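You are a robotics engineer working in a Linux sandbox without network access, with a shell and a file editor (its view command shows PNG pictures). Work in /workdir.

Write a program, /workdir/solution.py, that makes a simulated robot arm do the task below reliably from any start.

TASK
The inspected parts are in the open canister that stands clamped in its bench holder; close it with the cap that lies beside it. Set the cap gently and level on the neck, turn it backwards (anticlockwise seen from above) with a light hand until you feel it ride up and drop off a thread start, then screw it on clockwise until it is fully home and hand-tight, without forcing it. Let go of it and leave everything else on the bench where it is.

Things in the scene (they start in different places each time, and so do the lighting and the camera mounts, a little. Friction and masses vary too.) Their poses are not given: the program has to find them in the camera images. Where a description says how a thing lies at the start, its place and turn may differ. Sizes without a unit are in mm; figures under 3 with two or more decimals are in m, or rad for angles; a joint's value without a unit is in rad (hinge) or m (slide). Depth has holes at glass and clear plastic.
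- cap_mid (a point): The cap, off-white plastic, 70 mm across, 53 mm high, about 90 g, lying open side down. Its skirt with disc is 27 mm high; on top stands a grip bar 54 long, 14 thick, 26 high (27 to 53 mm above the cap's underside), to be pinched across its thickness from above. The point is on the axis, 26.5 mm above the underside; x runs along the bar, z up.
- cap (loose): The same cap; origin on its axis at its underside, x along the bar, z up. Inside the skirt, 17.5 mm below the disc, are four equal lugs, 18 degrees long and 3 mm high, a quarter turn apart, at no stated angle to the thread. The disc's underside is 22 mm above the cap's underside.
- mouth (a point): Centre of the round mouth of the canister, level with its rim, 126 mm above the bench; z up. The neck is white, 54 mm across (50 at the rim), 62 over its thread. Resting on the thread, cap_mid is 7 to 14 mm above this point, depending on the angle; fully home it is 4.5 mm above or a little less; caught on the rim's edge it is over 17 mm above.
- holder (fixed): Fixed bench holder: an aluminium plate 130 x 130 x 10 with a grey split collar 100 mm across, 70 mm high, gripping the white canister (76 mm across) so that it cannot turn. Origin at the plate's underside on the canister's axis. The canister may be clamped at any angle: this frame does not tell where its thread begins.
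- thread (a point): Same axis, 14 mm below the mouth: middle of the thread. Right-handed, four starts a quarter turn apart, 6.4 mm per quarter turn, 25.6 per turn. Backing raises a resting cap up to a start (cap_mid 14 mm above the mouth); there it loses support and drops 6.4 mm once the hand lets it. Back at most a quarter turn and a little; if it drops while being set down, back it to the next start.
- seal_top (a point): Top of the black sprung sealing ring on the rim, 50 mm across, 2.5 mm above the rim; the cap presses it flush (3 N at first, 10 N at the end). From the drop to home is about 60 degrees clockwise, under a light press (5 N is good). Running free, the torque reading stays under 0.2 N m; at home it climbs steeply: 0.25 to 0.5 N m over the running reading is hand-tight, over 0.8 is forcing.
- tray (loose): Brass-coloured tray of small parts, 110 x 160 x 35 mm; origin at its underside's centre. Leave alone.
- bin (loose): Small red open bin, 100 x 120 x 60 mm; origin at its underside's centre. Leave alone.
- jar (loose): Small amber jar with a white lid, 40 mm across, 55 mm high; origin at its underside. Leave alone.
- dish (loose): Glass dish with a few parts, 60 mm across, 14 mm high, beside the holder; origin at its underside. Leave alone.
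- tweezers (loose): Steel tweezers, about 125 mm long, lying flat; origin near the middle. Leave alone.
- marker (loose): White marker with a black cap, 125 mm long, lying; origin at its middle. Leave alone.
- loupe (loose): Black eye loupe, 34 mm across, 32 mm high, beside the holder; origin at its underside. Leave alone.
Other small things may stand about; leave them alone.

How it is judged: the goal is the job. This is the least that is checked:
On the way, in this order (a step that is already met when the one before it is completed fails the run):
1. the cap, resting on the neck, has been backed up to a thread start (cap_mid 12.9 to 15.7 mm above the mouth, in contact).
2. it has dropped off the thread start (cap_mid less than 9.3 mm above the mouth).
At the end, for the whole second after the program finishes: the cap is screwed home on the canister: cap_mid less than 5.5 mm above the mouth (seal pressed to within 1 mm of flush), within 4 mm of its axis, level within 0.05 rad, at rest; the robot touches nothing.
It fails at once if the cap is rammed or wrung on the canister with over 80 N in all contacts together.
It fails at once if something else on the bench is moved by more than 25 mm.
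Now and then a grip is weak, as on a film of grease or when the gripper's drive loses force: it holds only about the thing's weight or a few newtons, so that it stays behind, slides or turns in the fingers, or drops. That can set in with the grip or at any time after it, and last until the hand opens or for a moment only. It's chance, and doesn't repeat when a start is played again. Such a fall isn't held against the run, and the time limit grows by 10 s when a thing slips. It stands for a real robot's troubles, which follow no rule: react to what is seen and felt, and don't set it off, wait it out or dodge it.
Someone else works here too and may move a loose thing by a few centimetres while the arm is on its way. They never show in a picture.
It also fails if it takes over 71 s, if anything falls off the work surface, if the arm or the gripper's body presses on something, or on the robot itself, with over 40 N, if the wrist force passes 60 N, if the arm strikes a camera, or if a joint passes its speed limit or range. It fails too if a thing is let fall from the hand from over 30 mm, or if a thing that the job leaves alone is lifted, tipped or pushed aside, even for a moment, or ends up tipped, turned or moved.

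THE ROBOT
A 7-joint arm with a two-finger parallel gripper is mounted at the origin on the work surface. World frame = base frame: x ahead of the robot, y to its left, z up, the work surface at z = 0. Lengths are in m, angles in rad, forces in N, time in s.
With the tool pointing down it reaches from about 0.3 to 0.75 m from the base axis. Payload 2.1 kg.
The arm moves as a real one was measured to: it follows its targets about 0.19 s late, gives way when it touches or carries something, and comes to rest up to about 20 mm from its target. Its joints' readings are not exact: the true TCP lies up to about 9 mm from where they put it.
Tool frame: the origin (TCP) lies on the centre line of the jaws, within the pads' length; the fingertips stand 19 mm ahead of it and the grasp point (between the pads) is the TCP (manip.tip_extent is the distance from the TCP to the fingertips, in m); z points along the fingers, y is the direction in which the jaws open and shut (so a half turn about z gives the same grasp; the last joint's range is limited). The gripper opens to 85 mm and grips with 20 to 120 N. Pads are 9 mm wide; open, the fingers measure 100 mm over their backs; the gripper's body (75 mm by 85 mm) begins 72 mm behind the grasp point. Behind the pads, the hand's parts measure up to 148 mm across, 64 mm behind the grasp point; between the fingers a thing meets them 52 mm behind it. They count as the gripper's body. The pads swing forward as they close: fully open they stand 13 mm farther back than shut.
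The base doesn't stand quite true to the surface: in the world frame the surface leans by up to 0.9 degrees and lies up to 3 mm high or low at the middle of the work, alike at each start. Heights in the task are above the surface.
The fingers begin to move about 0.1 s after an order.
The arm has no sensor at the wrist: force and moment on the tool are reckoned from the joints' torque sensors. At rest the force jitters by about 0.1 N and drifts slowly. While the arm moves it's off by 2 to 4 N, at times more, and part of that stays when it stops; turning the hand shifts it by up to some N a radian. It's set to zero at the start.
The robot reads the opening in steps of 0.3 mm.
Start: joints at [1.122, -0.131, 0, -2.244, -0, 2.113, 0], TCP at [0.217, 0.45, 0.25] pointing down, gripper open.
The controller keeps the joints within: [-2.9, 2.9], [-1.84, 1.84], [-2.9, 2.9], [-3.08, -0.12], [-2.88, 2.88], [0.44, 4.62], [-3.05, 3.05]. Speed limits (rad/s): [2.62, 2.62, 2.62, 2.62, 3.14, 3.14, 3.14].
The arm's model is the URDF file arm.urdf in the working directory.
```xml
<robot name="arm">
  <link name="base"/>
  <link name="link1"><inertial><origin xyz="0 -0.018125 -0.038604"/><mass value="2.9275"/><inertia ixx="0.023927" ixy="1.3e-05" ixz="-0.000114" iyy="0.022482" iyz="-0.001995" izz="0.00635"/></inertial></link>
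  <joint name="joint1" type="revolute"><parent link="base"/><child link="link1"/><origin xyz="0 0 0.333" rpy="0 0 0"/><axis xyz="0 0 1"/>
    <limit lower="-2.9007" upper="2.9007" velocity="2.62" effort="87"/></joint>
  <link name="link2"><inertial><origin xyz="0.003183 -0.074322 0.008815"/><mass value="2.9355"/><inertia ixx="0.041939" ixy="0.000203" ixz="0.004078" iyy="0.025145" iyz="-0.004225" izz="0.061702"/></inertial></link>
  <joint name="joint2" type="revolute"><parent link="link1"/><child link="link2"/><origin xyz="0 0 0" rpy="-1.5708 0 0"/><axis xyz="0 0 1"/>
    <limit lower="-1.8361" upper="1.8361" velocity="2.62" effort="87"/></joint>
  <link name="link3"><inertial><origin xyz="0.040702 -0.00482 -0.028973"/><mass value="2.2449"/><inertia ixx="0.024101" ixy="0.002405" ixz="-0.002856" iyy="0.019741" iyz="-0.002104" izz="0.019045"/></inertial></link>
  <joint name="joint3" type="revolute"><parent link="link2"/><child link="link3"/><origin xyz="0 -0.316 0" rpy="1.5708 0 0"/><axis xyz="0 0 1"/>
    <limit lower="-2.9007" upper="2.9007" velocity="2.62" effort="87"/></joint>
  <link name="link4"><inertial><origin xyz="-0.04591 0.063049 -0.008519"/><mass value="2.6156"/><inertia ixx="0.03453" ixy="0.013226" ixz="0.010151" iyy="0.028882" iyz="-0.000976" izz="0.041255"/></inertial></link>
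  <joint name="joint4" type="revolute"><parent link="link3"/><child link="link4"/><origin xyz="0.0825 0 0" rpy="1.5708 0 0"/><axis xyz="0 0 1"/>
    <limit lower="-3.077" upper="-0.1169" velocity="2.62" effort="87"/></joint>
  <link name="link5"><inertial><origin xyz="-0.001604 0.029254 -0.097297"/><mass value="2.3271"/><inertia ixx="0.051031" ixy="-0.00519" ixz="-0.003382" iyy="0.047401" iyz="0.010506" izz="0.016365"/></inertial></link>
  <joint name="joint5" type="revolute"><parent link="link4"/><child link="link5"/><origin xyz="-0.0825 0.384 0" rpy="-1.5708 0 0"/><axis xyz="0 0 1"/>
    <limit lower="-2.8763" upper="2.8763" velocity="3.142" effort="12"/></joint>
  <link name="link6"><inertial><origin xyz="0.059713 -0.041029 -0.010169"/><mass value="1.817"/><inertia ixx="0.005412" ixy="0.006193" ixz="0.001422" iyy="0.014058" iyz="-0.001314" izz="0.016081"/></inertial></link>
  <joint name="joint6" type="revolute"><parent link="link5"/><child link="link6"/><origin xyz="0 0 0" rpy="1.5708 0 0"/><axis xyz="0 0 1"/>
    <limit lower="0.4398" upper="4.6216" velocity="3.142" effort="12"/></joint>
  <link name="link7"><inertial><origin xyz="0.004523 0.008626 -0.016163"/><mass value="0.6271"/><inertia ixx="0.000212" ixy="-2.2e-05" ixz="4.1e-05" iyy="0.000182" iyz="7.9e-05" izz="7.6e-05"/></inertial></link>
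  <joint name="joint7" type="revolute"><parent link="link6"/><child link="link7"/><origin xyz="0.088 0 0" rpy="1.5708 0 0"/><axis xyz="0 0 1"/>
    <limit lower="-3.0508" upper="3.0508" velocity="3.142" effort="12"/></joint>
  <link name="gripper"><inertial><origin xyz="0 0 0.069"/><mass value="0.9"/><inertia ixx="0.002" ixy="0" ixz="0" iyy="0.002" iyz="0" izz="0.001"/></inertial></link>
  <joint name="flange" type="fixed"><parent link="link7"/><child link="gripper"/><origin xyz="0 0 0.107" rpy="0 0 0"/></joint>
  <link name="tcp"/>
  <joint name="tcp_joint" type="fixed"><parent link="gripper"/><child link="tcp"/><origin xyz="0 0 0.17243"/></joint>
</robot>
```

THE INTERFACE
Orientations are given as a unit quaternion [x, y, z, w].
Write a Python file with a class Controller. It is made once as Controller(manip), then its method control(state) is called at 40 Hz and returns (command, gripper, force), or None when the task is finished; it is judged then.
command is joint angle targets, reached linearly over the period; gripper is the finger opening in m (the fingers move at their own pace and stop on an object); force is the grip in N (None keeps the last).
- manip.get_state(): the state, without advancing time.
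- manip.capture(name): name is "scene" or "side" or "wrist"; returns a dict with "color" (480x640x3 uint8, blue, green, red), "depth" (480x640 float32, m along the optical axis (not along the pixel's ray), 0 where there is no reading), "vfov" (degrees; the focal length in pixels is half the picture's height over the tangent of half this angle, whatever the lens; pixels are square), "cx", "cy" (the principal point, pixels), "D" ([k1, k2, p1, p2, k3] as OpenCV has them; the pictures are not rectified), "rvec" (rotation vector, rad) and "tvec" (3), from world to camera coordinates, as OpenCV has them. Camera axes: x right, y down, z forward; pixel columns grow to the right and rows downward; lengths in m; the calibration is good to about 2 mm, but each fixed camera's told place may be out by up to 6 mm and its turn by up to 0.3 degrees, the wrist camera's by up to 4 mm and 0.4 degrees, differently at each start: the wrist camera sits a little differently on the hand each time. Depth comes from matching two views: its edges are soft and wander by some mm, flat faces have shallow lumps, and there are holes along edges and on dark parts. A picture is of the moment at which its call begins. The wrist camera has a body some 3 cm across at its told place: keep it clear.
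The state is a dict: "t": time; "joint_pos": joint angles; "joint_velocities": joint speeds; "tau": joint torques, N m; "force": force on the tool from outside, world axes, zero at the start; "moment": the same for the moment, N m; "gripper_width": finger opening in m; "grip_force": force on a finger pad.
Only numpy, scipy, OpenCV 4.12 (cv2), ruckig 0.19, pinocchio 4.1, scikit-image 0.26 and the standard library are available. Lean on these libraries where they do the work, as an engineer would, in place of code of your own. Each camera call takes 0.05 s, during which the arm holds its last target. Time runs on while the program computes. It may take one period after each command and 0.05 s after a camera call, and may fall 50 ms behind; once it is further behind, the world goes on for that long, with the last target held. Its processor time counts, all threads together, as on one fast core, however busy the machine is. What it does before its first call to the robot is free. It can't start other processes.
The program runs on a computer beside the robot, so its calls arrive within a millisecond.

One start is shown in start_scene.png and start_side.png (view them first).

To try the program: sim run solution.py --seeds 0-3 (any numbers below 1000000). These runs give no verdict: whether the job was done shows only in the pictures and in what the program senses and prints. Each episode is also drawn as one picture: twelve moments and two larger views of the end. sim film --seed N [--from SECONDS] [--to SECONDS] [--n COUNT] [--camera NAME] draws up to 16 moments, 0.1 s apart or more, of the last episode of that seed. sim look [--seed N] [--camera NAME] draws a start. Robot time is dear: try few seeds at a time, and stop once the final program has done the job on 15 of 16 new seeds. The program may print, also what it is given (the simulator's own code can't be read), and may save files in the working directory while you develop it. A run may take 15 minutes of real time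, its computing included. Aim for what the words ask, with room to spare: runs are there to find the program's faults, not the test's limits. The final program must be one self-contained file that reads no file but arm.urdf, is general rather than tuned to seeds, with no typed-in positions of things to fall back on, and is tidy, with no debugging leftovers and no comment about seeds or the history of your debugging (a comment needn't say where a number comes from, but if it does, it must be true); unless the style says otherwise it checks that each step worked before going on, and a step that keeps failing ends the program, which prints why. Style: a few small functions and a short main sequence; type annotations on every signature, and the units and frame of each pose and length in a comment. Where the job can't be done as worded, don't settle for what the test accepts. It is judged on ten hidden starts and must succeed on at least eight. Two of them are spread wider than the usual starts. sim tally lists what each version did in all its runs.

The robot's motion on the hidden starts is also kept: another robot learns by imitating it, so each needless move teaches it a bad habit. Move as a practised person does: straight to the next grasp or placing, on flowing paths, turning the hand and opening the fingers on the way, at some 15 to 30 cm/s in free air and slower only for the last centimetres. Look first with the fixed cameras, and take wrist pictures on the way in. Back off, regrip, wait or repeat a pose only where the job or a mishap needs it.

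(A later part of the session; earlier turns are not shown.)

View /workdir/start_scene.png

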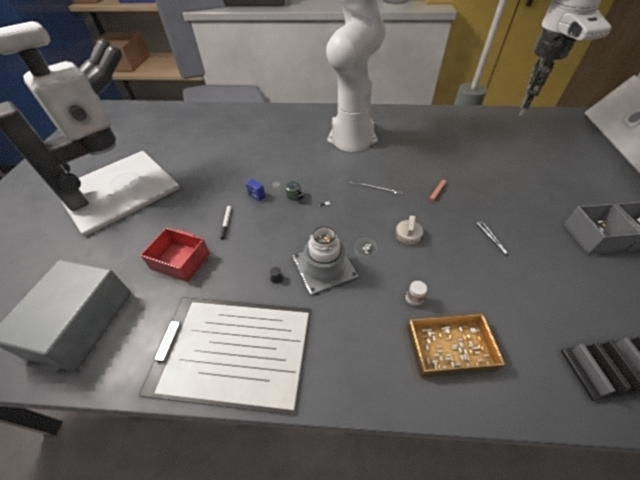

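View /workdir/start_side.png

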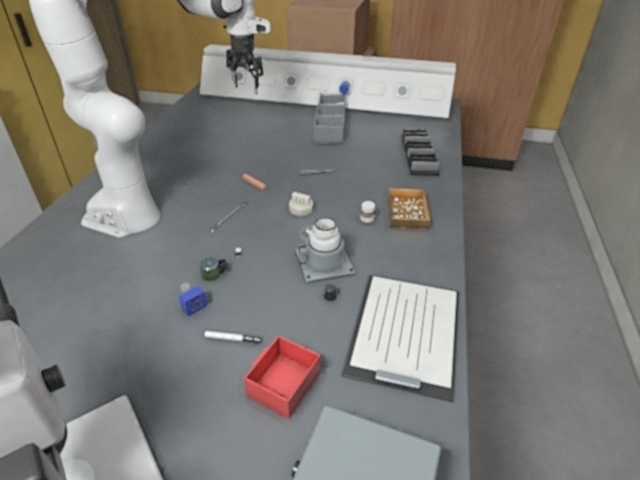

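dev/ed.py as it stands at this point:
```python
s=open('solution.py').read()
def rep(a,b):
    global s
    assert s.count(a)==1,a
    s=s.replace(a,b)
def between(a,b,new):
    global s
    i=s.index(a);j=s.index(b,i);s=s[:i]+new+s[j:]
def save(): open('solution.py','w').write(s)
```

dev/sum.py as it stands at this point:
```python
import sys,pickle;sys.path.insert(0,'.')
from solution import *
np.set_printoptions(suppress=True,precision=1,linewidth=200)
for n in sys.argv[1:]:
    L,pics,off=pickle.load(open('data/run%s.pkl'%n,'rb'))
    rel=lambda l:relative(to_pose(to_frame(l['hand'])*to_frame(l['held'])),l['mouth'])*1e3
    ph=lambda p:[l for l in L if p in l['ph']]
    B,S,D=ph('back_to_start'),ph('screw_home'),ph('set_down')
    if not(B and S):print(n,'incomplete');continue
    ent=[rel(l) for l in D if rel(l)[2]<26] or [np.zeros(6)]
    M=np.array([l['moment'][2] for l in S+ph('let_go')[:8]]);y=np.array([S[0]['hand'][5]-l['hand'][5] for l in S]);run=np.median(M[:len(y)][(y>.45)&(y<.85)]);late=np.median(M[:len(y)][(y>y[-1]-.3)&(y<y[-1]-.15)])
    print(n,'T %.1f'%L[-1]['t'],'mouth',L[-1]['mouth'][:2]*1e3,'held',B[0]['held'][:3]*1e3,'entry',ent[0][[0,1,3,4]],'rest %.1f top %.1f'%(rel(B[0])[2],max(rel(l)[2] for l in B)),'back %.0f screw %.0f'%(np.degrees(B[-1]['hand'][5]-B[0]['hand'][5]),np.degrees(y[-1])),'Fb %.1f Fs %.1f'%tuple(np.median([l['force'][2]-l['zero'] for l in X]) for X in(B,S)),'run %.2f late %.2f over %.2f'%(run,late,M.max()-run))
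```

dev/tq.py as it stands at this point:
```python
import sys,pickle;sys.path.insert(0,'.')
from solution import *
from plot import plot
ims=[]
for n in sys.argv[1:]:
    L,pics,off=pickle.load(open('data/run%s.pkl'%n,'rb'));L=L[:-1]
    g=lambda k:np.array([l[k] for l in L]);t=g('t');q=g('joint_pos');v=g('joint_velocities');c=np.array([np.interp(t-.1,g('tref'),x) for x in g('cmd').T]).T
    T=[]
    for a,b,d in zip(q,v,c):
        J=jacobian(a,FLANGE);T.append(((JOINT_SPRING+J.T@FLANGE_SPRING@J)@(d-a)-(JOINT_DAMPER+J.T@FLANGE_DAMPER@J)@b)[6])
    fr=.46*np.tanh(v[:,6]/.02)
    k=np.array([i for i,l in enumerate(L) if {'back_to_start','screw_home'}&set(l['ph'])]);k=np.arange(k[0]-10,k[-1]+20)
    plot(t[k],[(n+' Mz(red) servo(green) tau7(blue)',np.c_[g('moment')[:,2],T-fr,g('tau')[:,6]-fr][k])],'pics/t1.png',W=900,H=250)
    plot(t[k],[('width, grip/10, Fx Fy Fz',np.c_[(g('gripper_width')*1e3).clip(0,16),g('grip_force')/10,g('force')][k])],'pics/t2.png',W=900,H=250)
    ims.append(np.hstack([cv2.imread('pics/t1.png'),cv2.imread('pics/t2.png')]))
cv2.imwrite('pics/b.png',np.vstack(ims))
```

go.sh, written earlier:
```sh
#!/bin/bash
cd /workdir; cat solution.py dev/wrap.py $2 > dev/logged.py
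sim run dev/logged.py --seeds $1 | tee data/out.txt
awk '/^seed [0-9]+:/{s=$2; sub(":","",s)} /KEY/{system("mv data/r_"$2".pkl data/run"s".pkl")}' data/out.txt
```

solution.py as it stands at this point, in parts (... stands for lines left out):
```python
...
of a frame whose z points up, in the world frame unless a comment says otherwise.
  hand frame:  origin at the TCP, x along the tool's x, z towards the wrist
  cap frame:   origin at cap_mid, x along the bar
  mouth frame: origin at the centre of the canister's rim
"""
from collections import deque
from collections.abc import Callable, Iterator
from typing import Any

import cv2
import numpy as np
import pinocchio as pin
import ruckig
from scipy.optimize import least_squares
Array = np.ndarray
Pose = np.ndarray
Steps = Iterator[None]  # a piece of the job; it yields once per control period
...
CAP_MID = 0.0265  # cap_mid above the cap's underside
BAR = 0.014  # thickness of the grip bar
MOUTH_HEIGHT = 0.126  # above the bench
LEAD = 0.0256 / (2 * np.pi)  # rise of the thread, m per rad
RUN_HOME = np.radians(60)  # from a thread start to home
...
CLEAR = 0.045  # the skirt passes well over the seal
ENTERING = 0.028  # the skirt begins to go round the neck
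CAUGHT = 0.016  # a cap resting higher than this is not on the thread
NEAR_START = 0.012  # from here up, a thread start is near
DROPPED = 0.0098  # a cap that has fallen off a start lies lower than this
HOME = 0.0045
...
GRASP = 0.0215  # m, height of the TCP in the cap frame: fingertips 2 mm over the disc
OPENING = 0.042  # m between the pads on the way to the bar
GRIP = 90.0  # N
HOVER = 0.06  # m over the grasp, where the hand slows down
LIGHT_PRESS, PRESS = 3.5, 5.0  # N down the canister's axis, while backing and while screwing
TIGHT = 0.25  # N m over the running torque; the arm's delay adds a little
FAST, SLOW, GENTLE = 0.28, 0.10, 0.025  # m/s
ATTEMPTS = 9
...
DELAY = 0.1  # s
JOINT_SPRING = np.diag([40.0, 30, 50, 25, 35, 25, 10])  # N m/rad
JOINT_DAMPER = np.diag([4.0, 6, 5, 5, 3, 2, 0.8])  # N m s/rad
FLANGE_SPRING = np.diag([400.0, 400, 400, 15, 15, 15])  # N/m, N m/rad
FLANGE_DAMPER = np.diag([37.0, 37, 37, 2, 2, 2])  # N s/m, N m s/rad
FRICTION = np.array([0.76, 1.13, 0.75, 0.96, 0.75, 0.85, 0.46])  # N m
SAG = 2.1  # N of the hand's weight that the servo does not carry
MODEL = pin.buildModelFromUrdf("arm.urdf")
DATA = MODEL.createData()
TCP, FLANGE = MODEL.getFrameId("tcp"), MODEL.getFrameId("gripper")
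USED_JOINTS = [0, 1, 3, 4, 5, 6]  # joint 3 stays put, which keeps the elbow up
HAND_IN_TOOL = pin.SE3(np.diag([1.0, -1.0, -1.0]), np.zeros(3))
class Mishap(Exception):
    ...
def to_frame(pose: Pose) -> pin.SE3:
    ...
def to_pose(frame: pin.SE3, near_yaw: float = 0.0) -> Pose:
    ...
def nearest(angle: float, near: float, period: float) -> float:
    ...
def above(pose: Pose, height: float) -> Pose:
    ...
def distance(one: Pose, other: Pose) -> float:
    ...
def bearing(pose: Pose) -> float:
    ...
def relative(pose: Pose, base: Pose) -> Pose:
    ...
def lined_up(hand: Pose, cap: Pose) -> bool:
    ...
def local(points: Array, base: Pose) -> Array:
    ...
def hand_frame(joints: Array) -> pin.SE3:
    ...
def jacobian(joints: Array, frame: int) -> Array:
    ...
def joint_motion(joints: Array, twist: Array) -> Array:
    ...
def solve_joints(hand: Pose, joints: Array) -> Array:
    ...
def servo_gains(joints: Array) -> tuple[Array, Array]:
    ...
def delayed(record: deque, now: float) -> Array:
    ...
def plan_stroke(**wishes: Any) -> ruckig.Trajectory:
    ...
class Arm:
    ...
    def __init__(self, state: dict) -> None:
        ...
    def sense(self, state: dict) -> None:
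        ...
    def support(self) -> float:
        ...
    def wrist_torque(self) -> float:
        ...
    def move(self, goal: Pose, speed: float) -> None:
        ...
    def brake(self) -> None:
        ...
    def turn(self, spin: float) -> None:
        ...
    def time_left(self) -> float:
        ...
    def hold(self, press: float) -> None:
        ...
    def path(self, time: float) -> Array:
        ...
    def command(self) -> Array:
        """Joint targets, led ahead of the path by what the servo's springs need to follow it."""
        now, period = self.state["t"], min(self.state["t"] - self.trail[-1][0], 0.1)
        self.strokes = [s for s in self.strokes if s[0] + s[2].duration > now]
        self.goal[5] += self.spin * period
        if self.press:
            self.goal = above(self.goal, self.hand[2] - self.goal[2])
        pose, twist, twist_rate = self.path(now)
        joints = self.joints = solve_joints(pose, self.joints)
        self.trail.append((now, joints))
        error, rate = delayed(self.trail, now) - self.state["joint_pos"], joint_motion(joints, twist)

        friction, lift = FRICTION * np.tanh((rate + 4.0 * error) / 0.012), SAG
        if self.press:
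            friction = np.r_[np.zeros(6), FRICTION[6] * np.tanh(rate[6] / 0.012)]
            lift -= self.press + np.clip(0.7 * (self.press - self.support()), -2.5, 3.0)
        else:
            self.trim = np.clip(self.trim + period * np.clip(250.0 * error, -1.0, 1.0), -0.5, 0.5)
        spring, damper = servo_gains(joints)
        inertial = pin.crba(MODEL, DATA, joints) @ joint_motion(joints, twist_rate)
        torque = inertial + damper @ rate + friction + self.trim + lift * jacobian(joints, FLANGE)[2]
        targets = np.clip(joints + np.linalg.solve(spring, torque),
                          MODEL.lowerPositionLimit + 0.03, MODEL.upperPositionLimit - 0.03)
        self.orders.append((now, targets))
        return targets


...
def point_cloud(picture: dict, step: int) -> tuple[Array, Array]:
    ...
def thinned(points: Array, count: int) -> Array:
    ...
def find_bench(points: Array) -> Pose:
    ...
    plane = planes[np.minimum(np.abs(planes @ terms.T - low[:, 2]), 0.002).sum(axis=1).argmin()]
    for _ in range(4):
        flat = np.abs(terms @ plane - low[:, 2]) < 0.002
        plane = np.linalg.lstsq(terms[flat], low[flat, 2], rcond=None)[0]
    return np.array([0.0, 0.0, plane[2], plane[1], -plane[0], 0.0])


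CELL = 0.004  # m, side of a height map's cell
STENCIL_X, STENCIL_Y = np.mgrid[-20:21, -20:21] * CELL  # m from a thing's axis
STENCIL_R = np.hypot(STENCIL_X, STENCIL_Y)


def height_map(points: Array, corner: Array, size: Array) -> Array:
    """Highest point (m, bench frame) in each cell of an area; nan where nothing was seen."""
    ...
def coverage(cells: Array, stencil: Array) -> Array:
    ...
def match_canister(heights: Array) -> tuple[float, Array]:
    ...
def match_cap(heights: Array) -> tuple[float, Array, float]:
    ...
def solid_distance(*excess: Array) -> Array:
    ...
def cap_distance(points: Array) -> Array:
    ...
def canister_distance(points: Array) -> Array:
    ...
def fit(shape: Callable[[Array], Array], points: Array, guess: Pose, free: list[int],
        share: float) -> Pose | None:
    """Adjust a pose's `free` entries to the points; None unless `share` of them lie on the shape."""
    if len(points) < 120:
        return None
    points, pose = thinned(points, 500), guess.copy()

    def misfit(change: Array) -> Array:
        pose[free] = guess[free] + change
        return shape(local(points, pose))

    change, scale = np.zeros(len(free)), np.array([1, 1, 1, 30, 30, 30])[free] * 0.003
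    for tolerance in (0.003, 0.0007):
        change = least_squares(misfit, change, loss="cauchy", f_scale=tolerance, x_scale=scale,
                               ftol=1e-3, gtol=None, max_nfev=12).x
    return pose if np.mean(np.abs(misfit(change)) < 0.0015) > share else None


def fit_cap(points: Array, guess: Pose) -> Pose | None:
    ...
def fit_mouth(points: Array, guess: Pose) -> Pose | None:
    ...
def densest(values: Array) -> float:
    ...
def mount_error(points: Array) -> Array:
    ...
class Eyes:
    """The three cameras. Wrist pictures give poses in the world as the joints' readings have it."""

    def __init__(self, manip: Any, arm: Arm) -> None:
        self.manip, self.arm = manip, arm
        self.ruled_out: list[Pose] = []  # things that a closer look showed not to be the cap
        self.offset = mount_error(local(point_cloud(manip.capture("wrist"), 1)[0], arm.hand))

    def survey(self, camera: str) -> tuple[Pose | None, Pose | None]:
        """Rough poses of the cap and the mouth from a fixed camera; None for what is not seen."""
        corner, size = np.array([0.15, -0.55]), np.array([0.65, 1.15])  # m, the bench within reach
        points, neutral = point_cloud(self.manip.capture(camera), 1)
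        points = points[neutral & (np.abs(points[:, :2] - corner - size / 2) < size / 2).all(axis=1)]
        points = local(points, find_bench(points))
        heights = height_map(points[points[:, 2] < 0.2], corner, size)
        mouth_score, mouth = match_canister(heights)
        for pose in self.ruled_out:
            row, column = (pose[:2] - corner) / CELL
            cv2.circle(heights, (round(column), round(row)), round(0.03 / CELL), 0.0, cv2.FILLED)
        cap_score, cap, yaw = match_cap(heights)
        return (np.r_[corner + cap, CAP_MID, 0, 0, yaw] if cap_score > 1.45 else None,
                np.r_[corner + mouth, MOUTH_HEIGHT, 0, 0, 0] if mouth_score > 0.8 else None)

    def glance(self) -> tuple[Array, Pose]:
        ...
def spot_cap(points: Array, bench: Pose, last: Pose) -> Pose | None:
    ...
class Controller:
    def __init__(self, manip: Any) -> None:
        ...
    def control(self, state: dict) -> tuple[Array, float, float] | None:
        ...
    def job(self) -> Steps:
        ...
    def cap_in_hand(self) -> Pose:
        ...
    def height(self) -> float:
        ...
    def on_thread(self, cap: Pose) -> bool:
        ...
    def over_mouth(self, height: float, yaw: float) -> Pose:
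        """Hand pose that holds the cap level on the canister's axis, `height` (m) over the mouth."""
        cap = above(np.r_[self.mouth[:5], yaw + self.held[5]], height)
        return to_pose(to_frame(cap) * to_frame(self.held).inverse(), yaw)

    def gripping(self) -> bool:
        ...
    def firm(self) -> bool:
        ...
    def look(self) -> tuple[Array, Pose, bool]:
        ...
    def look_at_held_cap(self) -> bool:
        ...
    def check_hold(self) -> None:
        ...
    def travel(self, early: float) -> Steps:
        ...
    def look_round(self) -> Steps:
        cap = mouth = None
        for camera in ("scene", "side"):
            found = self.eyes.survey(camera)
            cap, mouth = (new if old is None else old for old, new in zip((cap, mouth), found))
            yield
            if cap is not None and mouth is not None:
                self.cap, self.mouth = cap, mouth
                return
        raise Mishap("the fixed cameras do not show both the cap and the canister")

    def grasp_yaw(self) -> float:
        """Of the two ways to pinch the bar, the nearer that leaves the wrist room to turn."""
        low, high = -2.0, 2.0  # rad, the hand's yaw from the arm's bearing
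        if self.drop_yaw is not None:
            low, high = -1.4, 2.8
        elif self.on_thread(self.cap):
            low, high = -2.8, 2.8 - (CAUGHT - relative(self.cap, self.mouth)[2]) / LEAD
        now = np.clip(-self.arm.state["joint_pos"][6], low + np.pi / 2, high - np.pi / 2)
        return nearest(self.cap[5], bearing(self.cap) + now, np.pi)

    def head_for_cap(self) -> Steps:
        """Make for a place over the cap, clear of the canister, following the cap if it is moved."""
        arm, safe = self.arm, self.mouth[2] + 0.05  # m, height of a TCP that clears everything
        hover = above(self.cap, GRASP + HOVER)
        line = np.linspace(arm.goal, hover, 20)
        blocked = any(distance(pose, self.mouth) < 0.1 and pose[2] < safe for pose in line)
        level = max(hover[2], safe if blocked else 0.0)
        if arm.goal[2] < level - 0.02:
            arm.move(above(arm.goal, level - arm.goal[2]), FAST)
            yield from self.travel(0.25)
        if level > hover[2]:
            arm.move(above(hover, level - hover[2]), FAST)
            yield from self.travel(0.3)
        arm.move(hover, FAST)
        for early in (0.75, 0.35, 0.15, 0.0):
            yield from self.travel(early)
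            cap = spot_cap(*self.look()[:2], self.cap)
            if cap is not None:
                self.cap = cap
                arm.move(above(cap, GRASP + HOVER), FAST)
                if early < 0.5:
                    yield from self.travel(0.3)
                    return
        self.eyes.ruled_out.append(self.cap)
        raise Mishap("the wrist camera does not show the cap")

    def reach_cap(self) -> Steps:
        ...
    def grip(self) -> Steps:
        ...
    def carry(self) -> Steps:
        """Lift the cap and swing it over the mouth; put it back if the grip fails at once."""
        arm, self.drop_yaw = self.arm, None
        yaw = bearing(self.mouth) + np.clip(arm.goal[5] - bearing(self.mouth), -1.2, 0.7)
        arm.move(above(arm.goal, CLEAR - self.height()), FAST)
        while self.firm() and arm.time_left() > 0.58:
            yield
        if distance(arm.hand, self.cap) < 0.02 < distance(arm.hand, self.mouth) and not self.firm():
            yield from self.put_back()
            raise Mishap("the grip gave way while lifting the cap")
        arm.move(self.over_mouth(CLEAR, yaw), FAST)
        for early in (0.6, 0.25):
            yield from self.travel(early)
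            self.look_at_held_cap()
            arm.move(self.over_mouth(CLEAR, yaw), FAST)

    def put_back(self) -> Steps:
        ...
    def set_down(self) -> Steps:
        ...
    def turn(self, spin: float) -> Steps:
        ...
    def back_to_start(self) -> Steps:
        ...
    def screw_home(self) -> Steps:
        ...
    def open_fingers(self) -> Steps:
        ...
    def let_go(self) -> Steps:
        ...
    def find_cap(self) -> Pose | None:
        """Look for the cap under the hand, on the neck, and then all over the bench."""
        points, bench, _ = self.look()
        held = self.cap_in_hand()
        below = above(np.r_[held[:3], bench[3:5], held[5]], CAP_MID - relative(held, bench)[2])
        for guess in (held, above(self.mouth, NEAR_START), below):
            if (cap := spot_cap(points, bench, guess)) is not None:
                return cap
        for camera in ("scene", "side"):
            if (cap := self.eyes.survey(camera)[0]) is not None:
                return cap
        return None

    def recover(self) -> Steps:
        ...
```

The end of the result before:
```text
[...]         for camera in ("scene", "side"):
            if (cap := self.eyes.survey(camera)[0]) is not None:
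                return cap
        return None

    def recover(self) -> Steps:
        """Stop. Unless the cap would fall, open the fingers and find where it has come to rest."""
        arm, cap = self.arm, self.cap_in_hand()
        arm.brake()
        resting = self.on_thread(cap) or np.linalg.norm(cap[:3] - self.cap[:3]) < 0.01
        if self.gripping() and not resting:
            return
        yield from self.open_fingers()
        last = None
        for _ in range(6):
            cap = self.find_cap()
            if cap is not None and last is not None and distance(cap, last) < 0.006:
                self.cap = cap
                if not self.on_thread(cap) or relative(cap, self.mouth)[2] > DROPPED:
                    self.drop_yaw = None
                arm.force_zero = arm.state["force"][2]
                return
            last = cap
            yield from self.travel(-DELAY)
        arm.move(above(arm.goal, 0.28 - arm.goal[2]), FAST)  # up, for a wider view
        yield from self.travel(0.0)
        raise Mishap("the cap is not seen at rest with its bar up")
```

```bash
cd /workdir; cat > dev/edit8.py <<'E'
from ed import *
between("        low, high = -2.0, 2.0","        now = np.clip(-self",'''        height = relative(self.cap, self.mouth)[2]
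        low, high = -2.0, 2.0  # rad, the hand's yaw from the arm's bearing
        if self.drop_yaw is not None:
            low, high = -2.2 + (height - HOME) / LEAD, 2.8
        elif self.on_thread(self.cap):
            low, high = -2.8, 2.1 - (NEAR_START - height) / LEAD
''')
rep("-1.2, 0.7)","-1.1, 0.7)")
rep('''        yaw = bearing(self.mouth) +''','''        # The hand turns on the way only as far as the wrist needs to back and screw the cap.
        yaw = bearing(self.mouth) +''')
rep("def survey(self, camera: str) ->","def survey(self, camera: str, least_score: float) ->")
rep("cap_score > 1.45","cap_score > least_score")
rep('''        for camera in ("scene", "side"):
            found = self.eyes.survey(camera)''','''        for least_score, camera in product((SURE_MATCH, FAIR_MATCH), FIXED_CAMERAS):
            found = self.eyes.survey(camera, least_score)''')
rep('''        for camera in ("scene", "side"):
            if (cap := self.eyes.survey(camera)[0])''','''        for camera in FIXED_CAMERAS:
            if (cap := self.eyes.survey(camera, SURE_MATCH)[0])''')
rep("from typing import Any","from itertools import product\nfrom typing import Any")
rep("CELL = 0.004 ",'''FIXED_CAMERAS = ("scene", "side")
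SURE_MATCH, FAIR_MATCH = 1.45, 1.2  # scores of match_cap
CELL = 0.004 ''')
rep('''        error, rate = delayed(self.trail, now) - self.state["joint_pos"], joint_motion(joints, twist)
''','''        error = delayed(self.trail, now) - self.state["joint_pos"]
        rate = joint_motion(joints, twist)
''')
rep('''        torque = inertial + damper @ rate + friction + self.trim + lift * jacobian(joints, FLANGE)[2]
''','''        vertical = lift * jacobian(joints, FLANGE)[2]
        torque = inertial + damper @ rate + friction + self.trim + vertical
''')
rep("Adjust a pose's `free` entries to the points; None unless `share` of them lie on the shape.","Fit a pose's `free` entries to the points; None unless `share` of them lie on the shape.")
rep('''        points = points[neutral & (np.abs(points[:, :2] - corner - size / 2) < size / 2).all(axis=1)]
''','''        within = (np.abs(points[:, :2] - corner - size / 2) < size / 2).all(axis=1)
        points = points[neutral & within]
''')
rep("Hand pose that holds the cap level on the canister's axis, `height` (m) over the mouth.","Hand pose that holds the cap level and centred, `height` (m) over the mouth.")
rep("Make for a place over the cap, clear of the canister, following the cap if it is moved.","Make for a place over the cap, clear of the canister; follow the cap if it is moved.")
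for name,doc in dict(look_round="Find the cap and the canister with the fixed cameras.",reach_cap="Bring the open fingers down round the bar.",grip="Pinch the bar and see that it is held well.",put_back="Lower the cap to where it was taken from.",set_down="Lower the cap over the neck until it is felt to rest, and see that it is on the thread.").items():
    rep("    def %s(self) -> Steps:\n"%name,'    def %s(self) -> Steps:\n        """%s"""\n'%(name,doc.replace("until it is felt to rest, and see that it is on","until it is felt to rest; see that it is on")))
save()
E
python3 dev/edit8.py; awk 'length>100{print FNR}' solution.py; bash dev/go.sh 20-23 | grep -v -E "KEY|printed|drawn"; python3 dev/sum.py 20 21 22 23; python3 dev/tq.py 20 21 22 23
```

View /workdir/pics/b.png

```text
seed 20: ran (15.92 s, 0.07 s of it while the program computed)
  peaks (forces smoothed over 0.04 s; joint_speed as a share of its limit): {'wrist_N': 6.99, 'joint_speed': 0.27}; upsets: ['cap was moved 26 mm at 1.5 s']
    [14.57] Closed: cap_mid is 4.1 mm above the mouth.
seed 21: ran (14.64 s, 0.07 s of it while the program computed)
  peaks (forces smoothed over 0.04 s; joint_speed as a share of its limit): {'wrist_N': 6.83, 'joint_speed': 0.34}
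    [13.29] Closed: cap_mid is 3.8 mm above the mouth.
seed 22: ran (14.67 s, 0.07 s of it while the program computed)
  peaks (forces smoothed over 0.04 s; joint_speed as a share of its limit): {'wrist_N': 6.8, 'joint_speed': 0.31}
    [13.32] Closed: cap_mid is 4.0 mm above the mouth.
seed 23: ran (13.17 s, 0.07 s of it while the program computed)
  peaks (forces smoothed over 0.04 s; joint_speed as a share of its limit): {'wrist_N': 6.3, 'joint_speed': 0.27}; upsets: ['cap was moved 27 mm at 1.2 s']
    [11.82] Closed: cap_mid is 3.8 mm above the mouth.
4 run
20 T 14.6 mouth [ 539.6 -193.8] held [ -1.   -0.5 -20.5] entry [-0.5 -0.9 -0.2  0.9] rest 13.2 top 13.2 back 100 screw 71 Fb 4.8 Fs 2.5 run 0.18 late 0.19 over 0.38
21 T 13.3 mouth [ 445.4 -218.3] held [ -2.   -0.4 -20.8] entry [-0.9  0.3  0.1  1.6] rest 8.2 top 12.9 back 80 screw 73 Fb 5.4 Fs 3.3 run -0.08 late 0.11 over 0.63
22 T 13.3 mouth [ 501.3 -150.7] held [  0.6   0.2 -20.6] entry [-0.9 -0.8  1.5  1.5] rest 8.2 top 13.2 back 83 screw 71 Fb 5.1 Fs 2.9 run 0.02 late 0.15 over 0.78
23 T 11.8 mouth [ 547.3 -144.8] held [ -1.3   0.9 -20.7] entry [-0.6 -1.1 -1.  -0.1] rest 12.1 top 12.9 back 25 screw 73 Fb 5.8 Fs 3.5 run 0.26 late 0.20 over 0.11
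```

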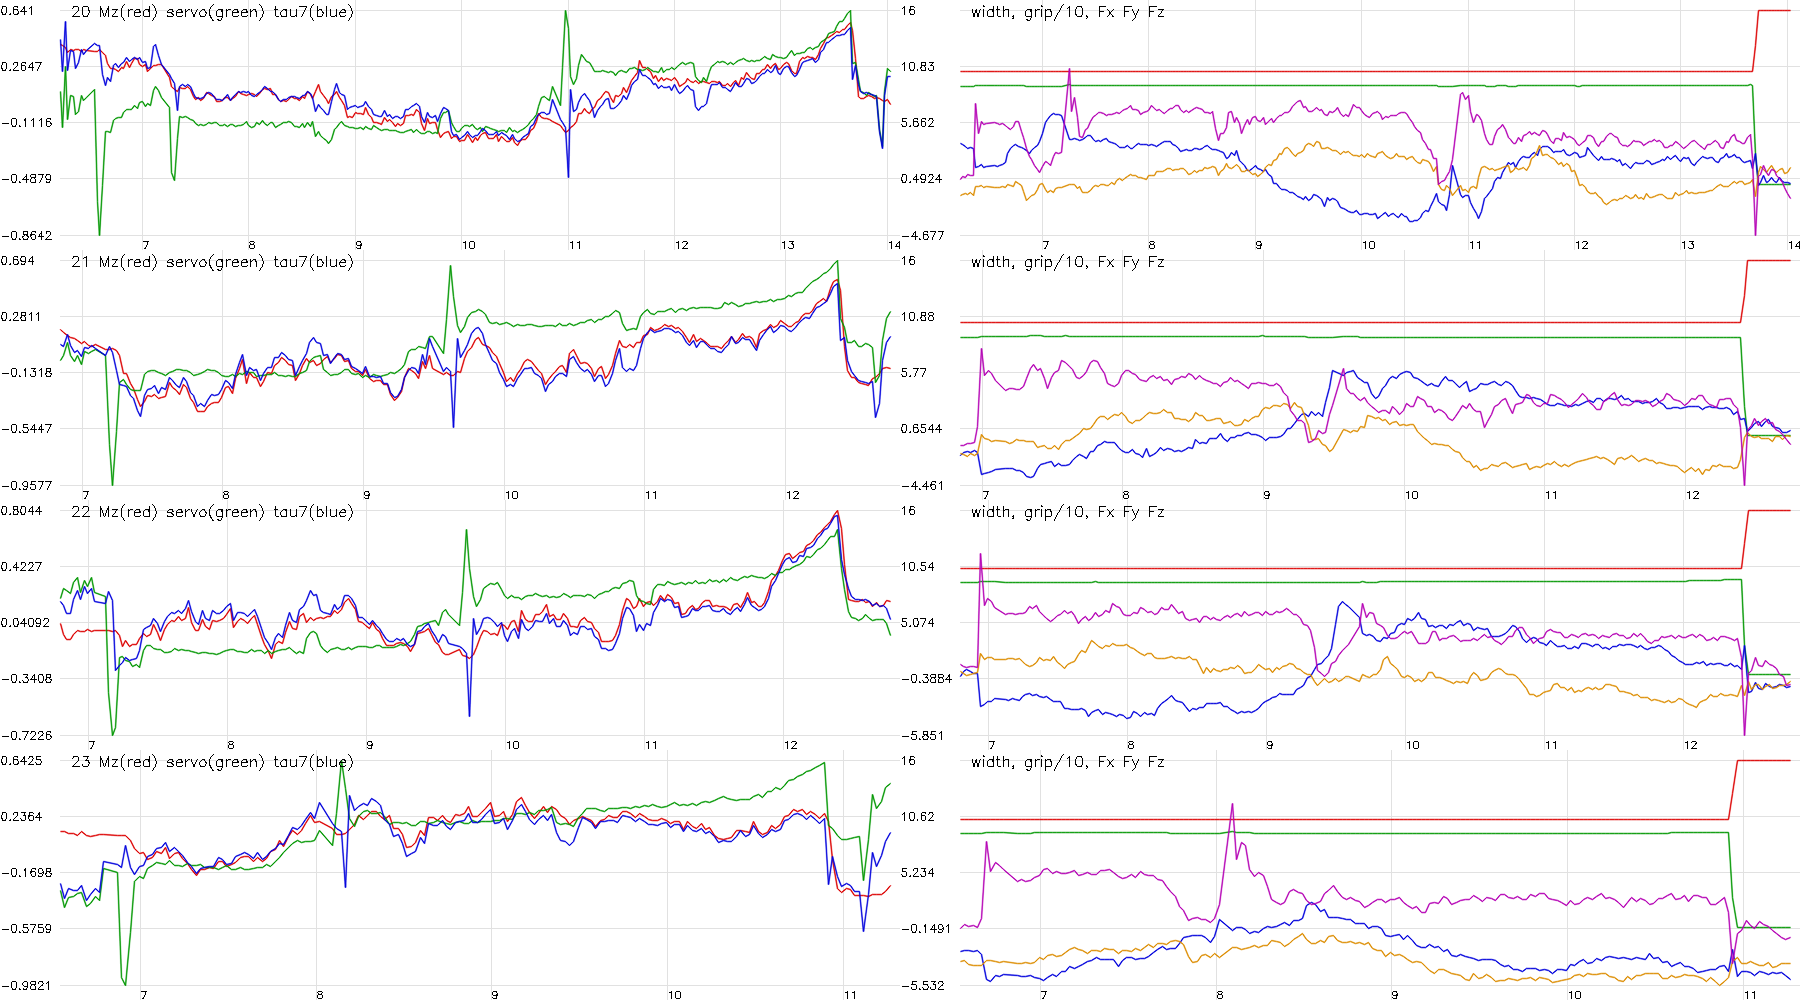

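```bash
cd /workdir; sim run solution.py --seeds 100-107 | grep -v -E "printed|drawn"
```

```text
seed 100: ran (14.19 s, 0.07 s of it while the program computed)
  peaks (forces smoothed over 0.04 s; joint_speed as a share of its limit): {'wrist_N': 6.34, 'joint_speed': 0.3}
    Closed: cap_mid is 3.9 mm above the mouth.
seed 101: ran (13.22 s, 0.05 s of it while the program computed)
  peaks (forces smoothed over 0.04 s; joint_speed as a share of its limit): {'wrist_N': 6.51, 'joint_speed': 0.27}
    Closed: cap_mid is 4.1 mm above the mouth.
seed 102: ran (17.22 s, 0.07 s of it while the program computed)
  peaks (forces smoothed over 0.04 s; joint_speed as a share of its limit): {'wrist_N': 7.16, 'joint_speed': 0.28}; upsets: ['cap was moved 26 mm at 1.5 s']
    Attempt 1 of 9 failed: the grip gave way while lifting the cap.
    Closed: cap_mid is 4.5 mm above the mouth.
seed 103: ran (16.0 s, 0.07 s of it while the program computed)
  peaks (forces smoothed over 0.04 s; joint_speed as a share of its limit): {'wrist_N': 7.01, 'joint_speed': 0.33}; upsets: ['cap was moved 18 mm at 1.7 s']
    Closed: cap_mid is 4.1 mm above the mouth.
seed 104: ran (16.52 s, 0.07 s of it while the program computed)
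  peaks (forces smoothed over 0.04 s; joint_speed as a share of its limit): {'wrist_N': 6.75, 'joint_speed': 0.28}
    Attempt 1 of 9 failed: the grip gave way while lifting the cap.
    Closed: cap_mid is 3.8 mm above the mouth.
seed 105: ran (13.23 s, 0.08 s of it while the program computed)
  peaks (forces smoothed over 0.04 s; joint_speed as a share of its limit): {'wrist_N': 7.2, 'joint_speed': 0.27}; upsets: ['cap was moved 29 mm at 1.7 s']
    Closed: cap_mid is 4.0 mm above the mouth.
seed 106: ran (16.96 s, 0.08 s of it while the program computed)
  peaks (forces smoothed over 0.04 s; joint_speed as a share of its limit): {'wrist_N': 6.71, 'joint_speed': 0.43}
    Attempt 1 of 9 failed: the grip gave way while lifting the cap.
    Closed: cap_mid is 4.1 mm above the mouth.
seed 107: ran (16.45 s, 0.07 s of it while the program computed)
  peaks (forces smoothed over 0.04 s; joint_speed as a share of its limit): {'wrist_N': 6.09, 'joint_speed': 0.27}
    Closed: cap_mid is 3.8 mm above the mouth.
8 run
```

```bash
cd /workdir; sim run solution.py --seeds 108-115 | grep -v -E "printed|drawn"; python3 - <<'E'
import cv2,glob,numpy as np
ims=[]
for n in range(100,116):
    im=cv2.imread(sorted(glob.glob(f'pics/film_*_{n}.png'))[-1])
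    t=np.hstack([im[:225,:300],im[450:675,900:],cv2.resize(im[800:1025,190:415],(225,225))]);cv2.putText(t,str(n),(610,20),0,.6,(0,255,255),2);ims.append(t)
cv2.imwrite('pics/c.png',np.vstack([np.hstack(ims[i:i+2]) for i in range(0,16,2)]))
E
sim tally | tail -20; wc -l solution.py
```

View /workdir/pics/c.png

```text
seed 108: ran (13.17 s, 0.07 s of it while the program computed)
  peaks (forces smoothed over 0.04 s; joint_speed as a share of its limit): {'wrist_N': 6.9, 'joint_speed': 0.28}; upsets: ['cap was moved 27 mm at 0.8 s']
    Closed: cap_mid is 3.8 mm above the mouth.
seed 109: ran (13.96 s, 0.06 s of it while the program computed)
  peaks (forces smoothed over 0.04 s; joint_speed as a share of its limit): {'wrist_N': 7.17, 'joint_speed': 0.28}
    Closed: cap_mid is 4.1 mm above the mouth.
seed 110: ran (13.04 s, 0.07 s of it while the program computed)
  peaks (forces smoothed over 0.04 s; joint_speed as a share of its limit): {'wrist_N': 6.97, 'joint_speed': 0.31}
    Closed: cap_mid is 4.0 mm above the mouth.
seed 111: ran (14.27 s, 0.05 s of it while the program computed)
  peaks (forces smoothed over 0.04 s; joint_speed as a share of its limit): {'wrist_N': 7.44, 'joint_speed': 0.27}
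    Closed: cap_mid is 4.2 mm above the mouth.
seed 112: ran (15.85 s)
  peaks (forces smoothed over 0.04 s; joint_speed as a share of its limit): {'wrist_N': 5.61, 'joint_speed': 0.27}
    Closed: cap_mid is 4.0 mm above the mouth.
seed 113: ran (13.85 s)
  peaks (forces smoothed over 0.04 s; joint_speed as a share of its limit): {'wrist_N': 7.09, 'joint_speed': 0.35}
    Closed: cap_mid is 4.4 mm above the mouth.
seed 114: ran (12.37 s, 0.07 s of it while the program computed)
  peaks (forces smoothed over 0.04 s; joint_speed as a share of its limit): {'wrist_N': 5.86, 'joint_speed': 0.29}
    Closed: cap_mid is 4.0 mm above the mouth.
seed 115: ran (14.97 s, 0.07 s of it while the program computed)
  peaks (forces smoothed over 0.04 s; joint_speed as a share of its limit): {'wrist_N': 8.46, 'joint_speed': 0.27}
    Closed: cap_mid is 3.9 mm above the mouth.
8 run
versions 1-1: 8 runs
version 2, dev/ex.py: 1 runs, on seeds 0; peak wrist force 2 N, highest fall 0 mm, largest shift of a thing to be left alone 0 mm
version 3, dev/logged.py: 1 runs, on seeds 0; peak wrist force 7 N, highest fall 0 mm, largest shift of a thing to be left alone 0 mm
version 4, dev/logged.py: 3 runs, on seeds 1-3; peak wrist force 8 N, highest fall 0 mm, largest shift of a thing to be left alone 0 mm
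version 5, dev/logged.py: 6 runs, on seeds 4-9; peak wrist force 8 N, highest fall 0 mm, largest shift of a thing to be left alone 0 mm
version 6, dev/logged.py: 3 runs, on seeds 4-6; peak wrist force 8 N, highest fall 0 mm, largest shift of a thing to be left alone 0 mm
version 7, dev/logged.py: 2 runs, on seeds 10-11; peak wrist force 6 N, highest fall 110 mm, largest shift of a thing to be left alone 0 mm
version 8, dev/logged.py: 1 runs, on seeds 12; peak wrist force 7 N, highest fall 11 mm, largest shift of a thing to be left alone 0 mm
version 9, dev/logged.py: 1 runs, on seeds 13; peak wrist force 6 N, highest fall 0 mm, largest shift of a thing to be left alone 0 mm
version 10, dev/logged.py: 1 runs, on seeds 14; peak wrist force 5 N, highest fall 97 mm, largest shift of a thing to be left alone 0 mm
version 11, dev/logged.py: 1 runs, on seeds 11; peak wrist force 7 N, highest fall 0 mm, largest shift of a thing to be left alone 0 mm
version 12, dev/logged.py: 4 runs, on seeds 20-23; peak wrist force 7 N, highest fall 0 mm, largest shift of a thing to be left alone 0 mm
version 13, solution.py as it stands: 16 runs, on seeds 100-115; peak wrist force 8 N, highest fall 0 mm, largest shift of a thing to be left alone 0 mm
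842 solution.py
```

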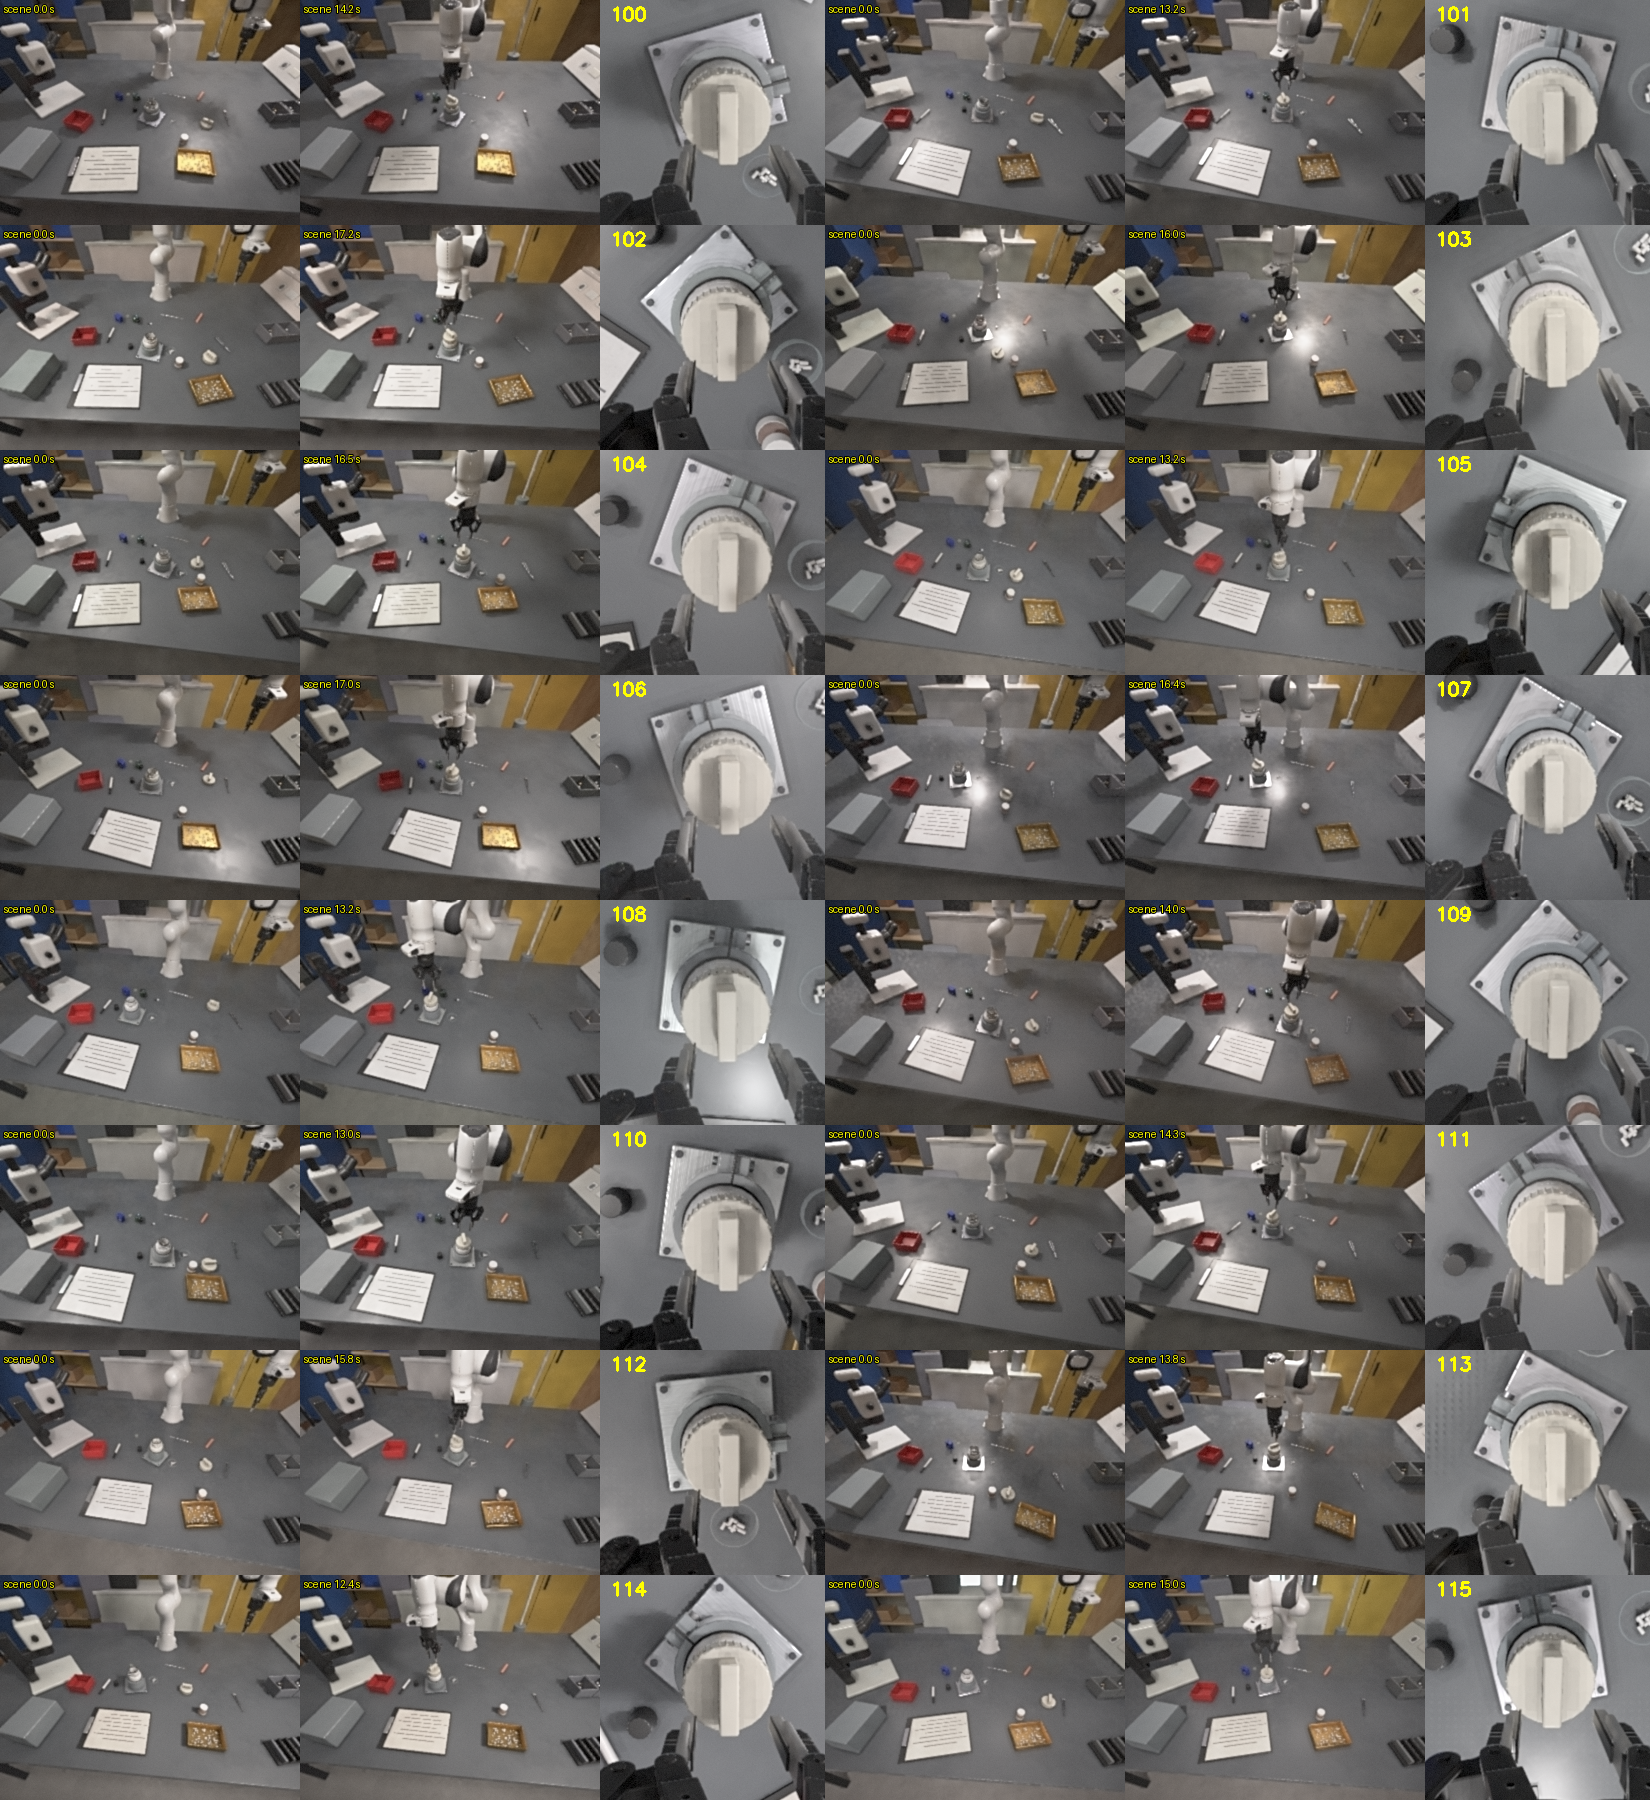

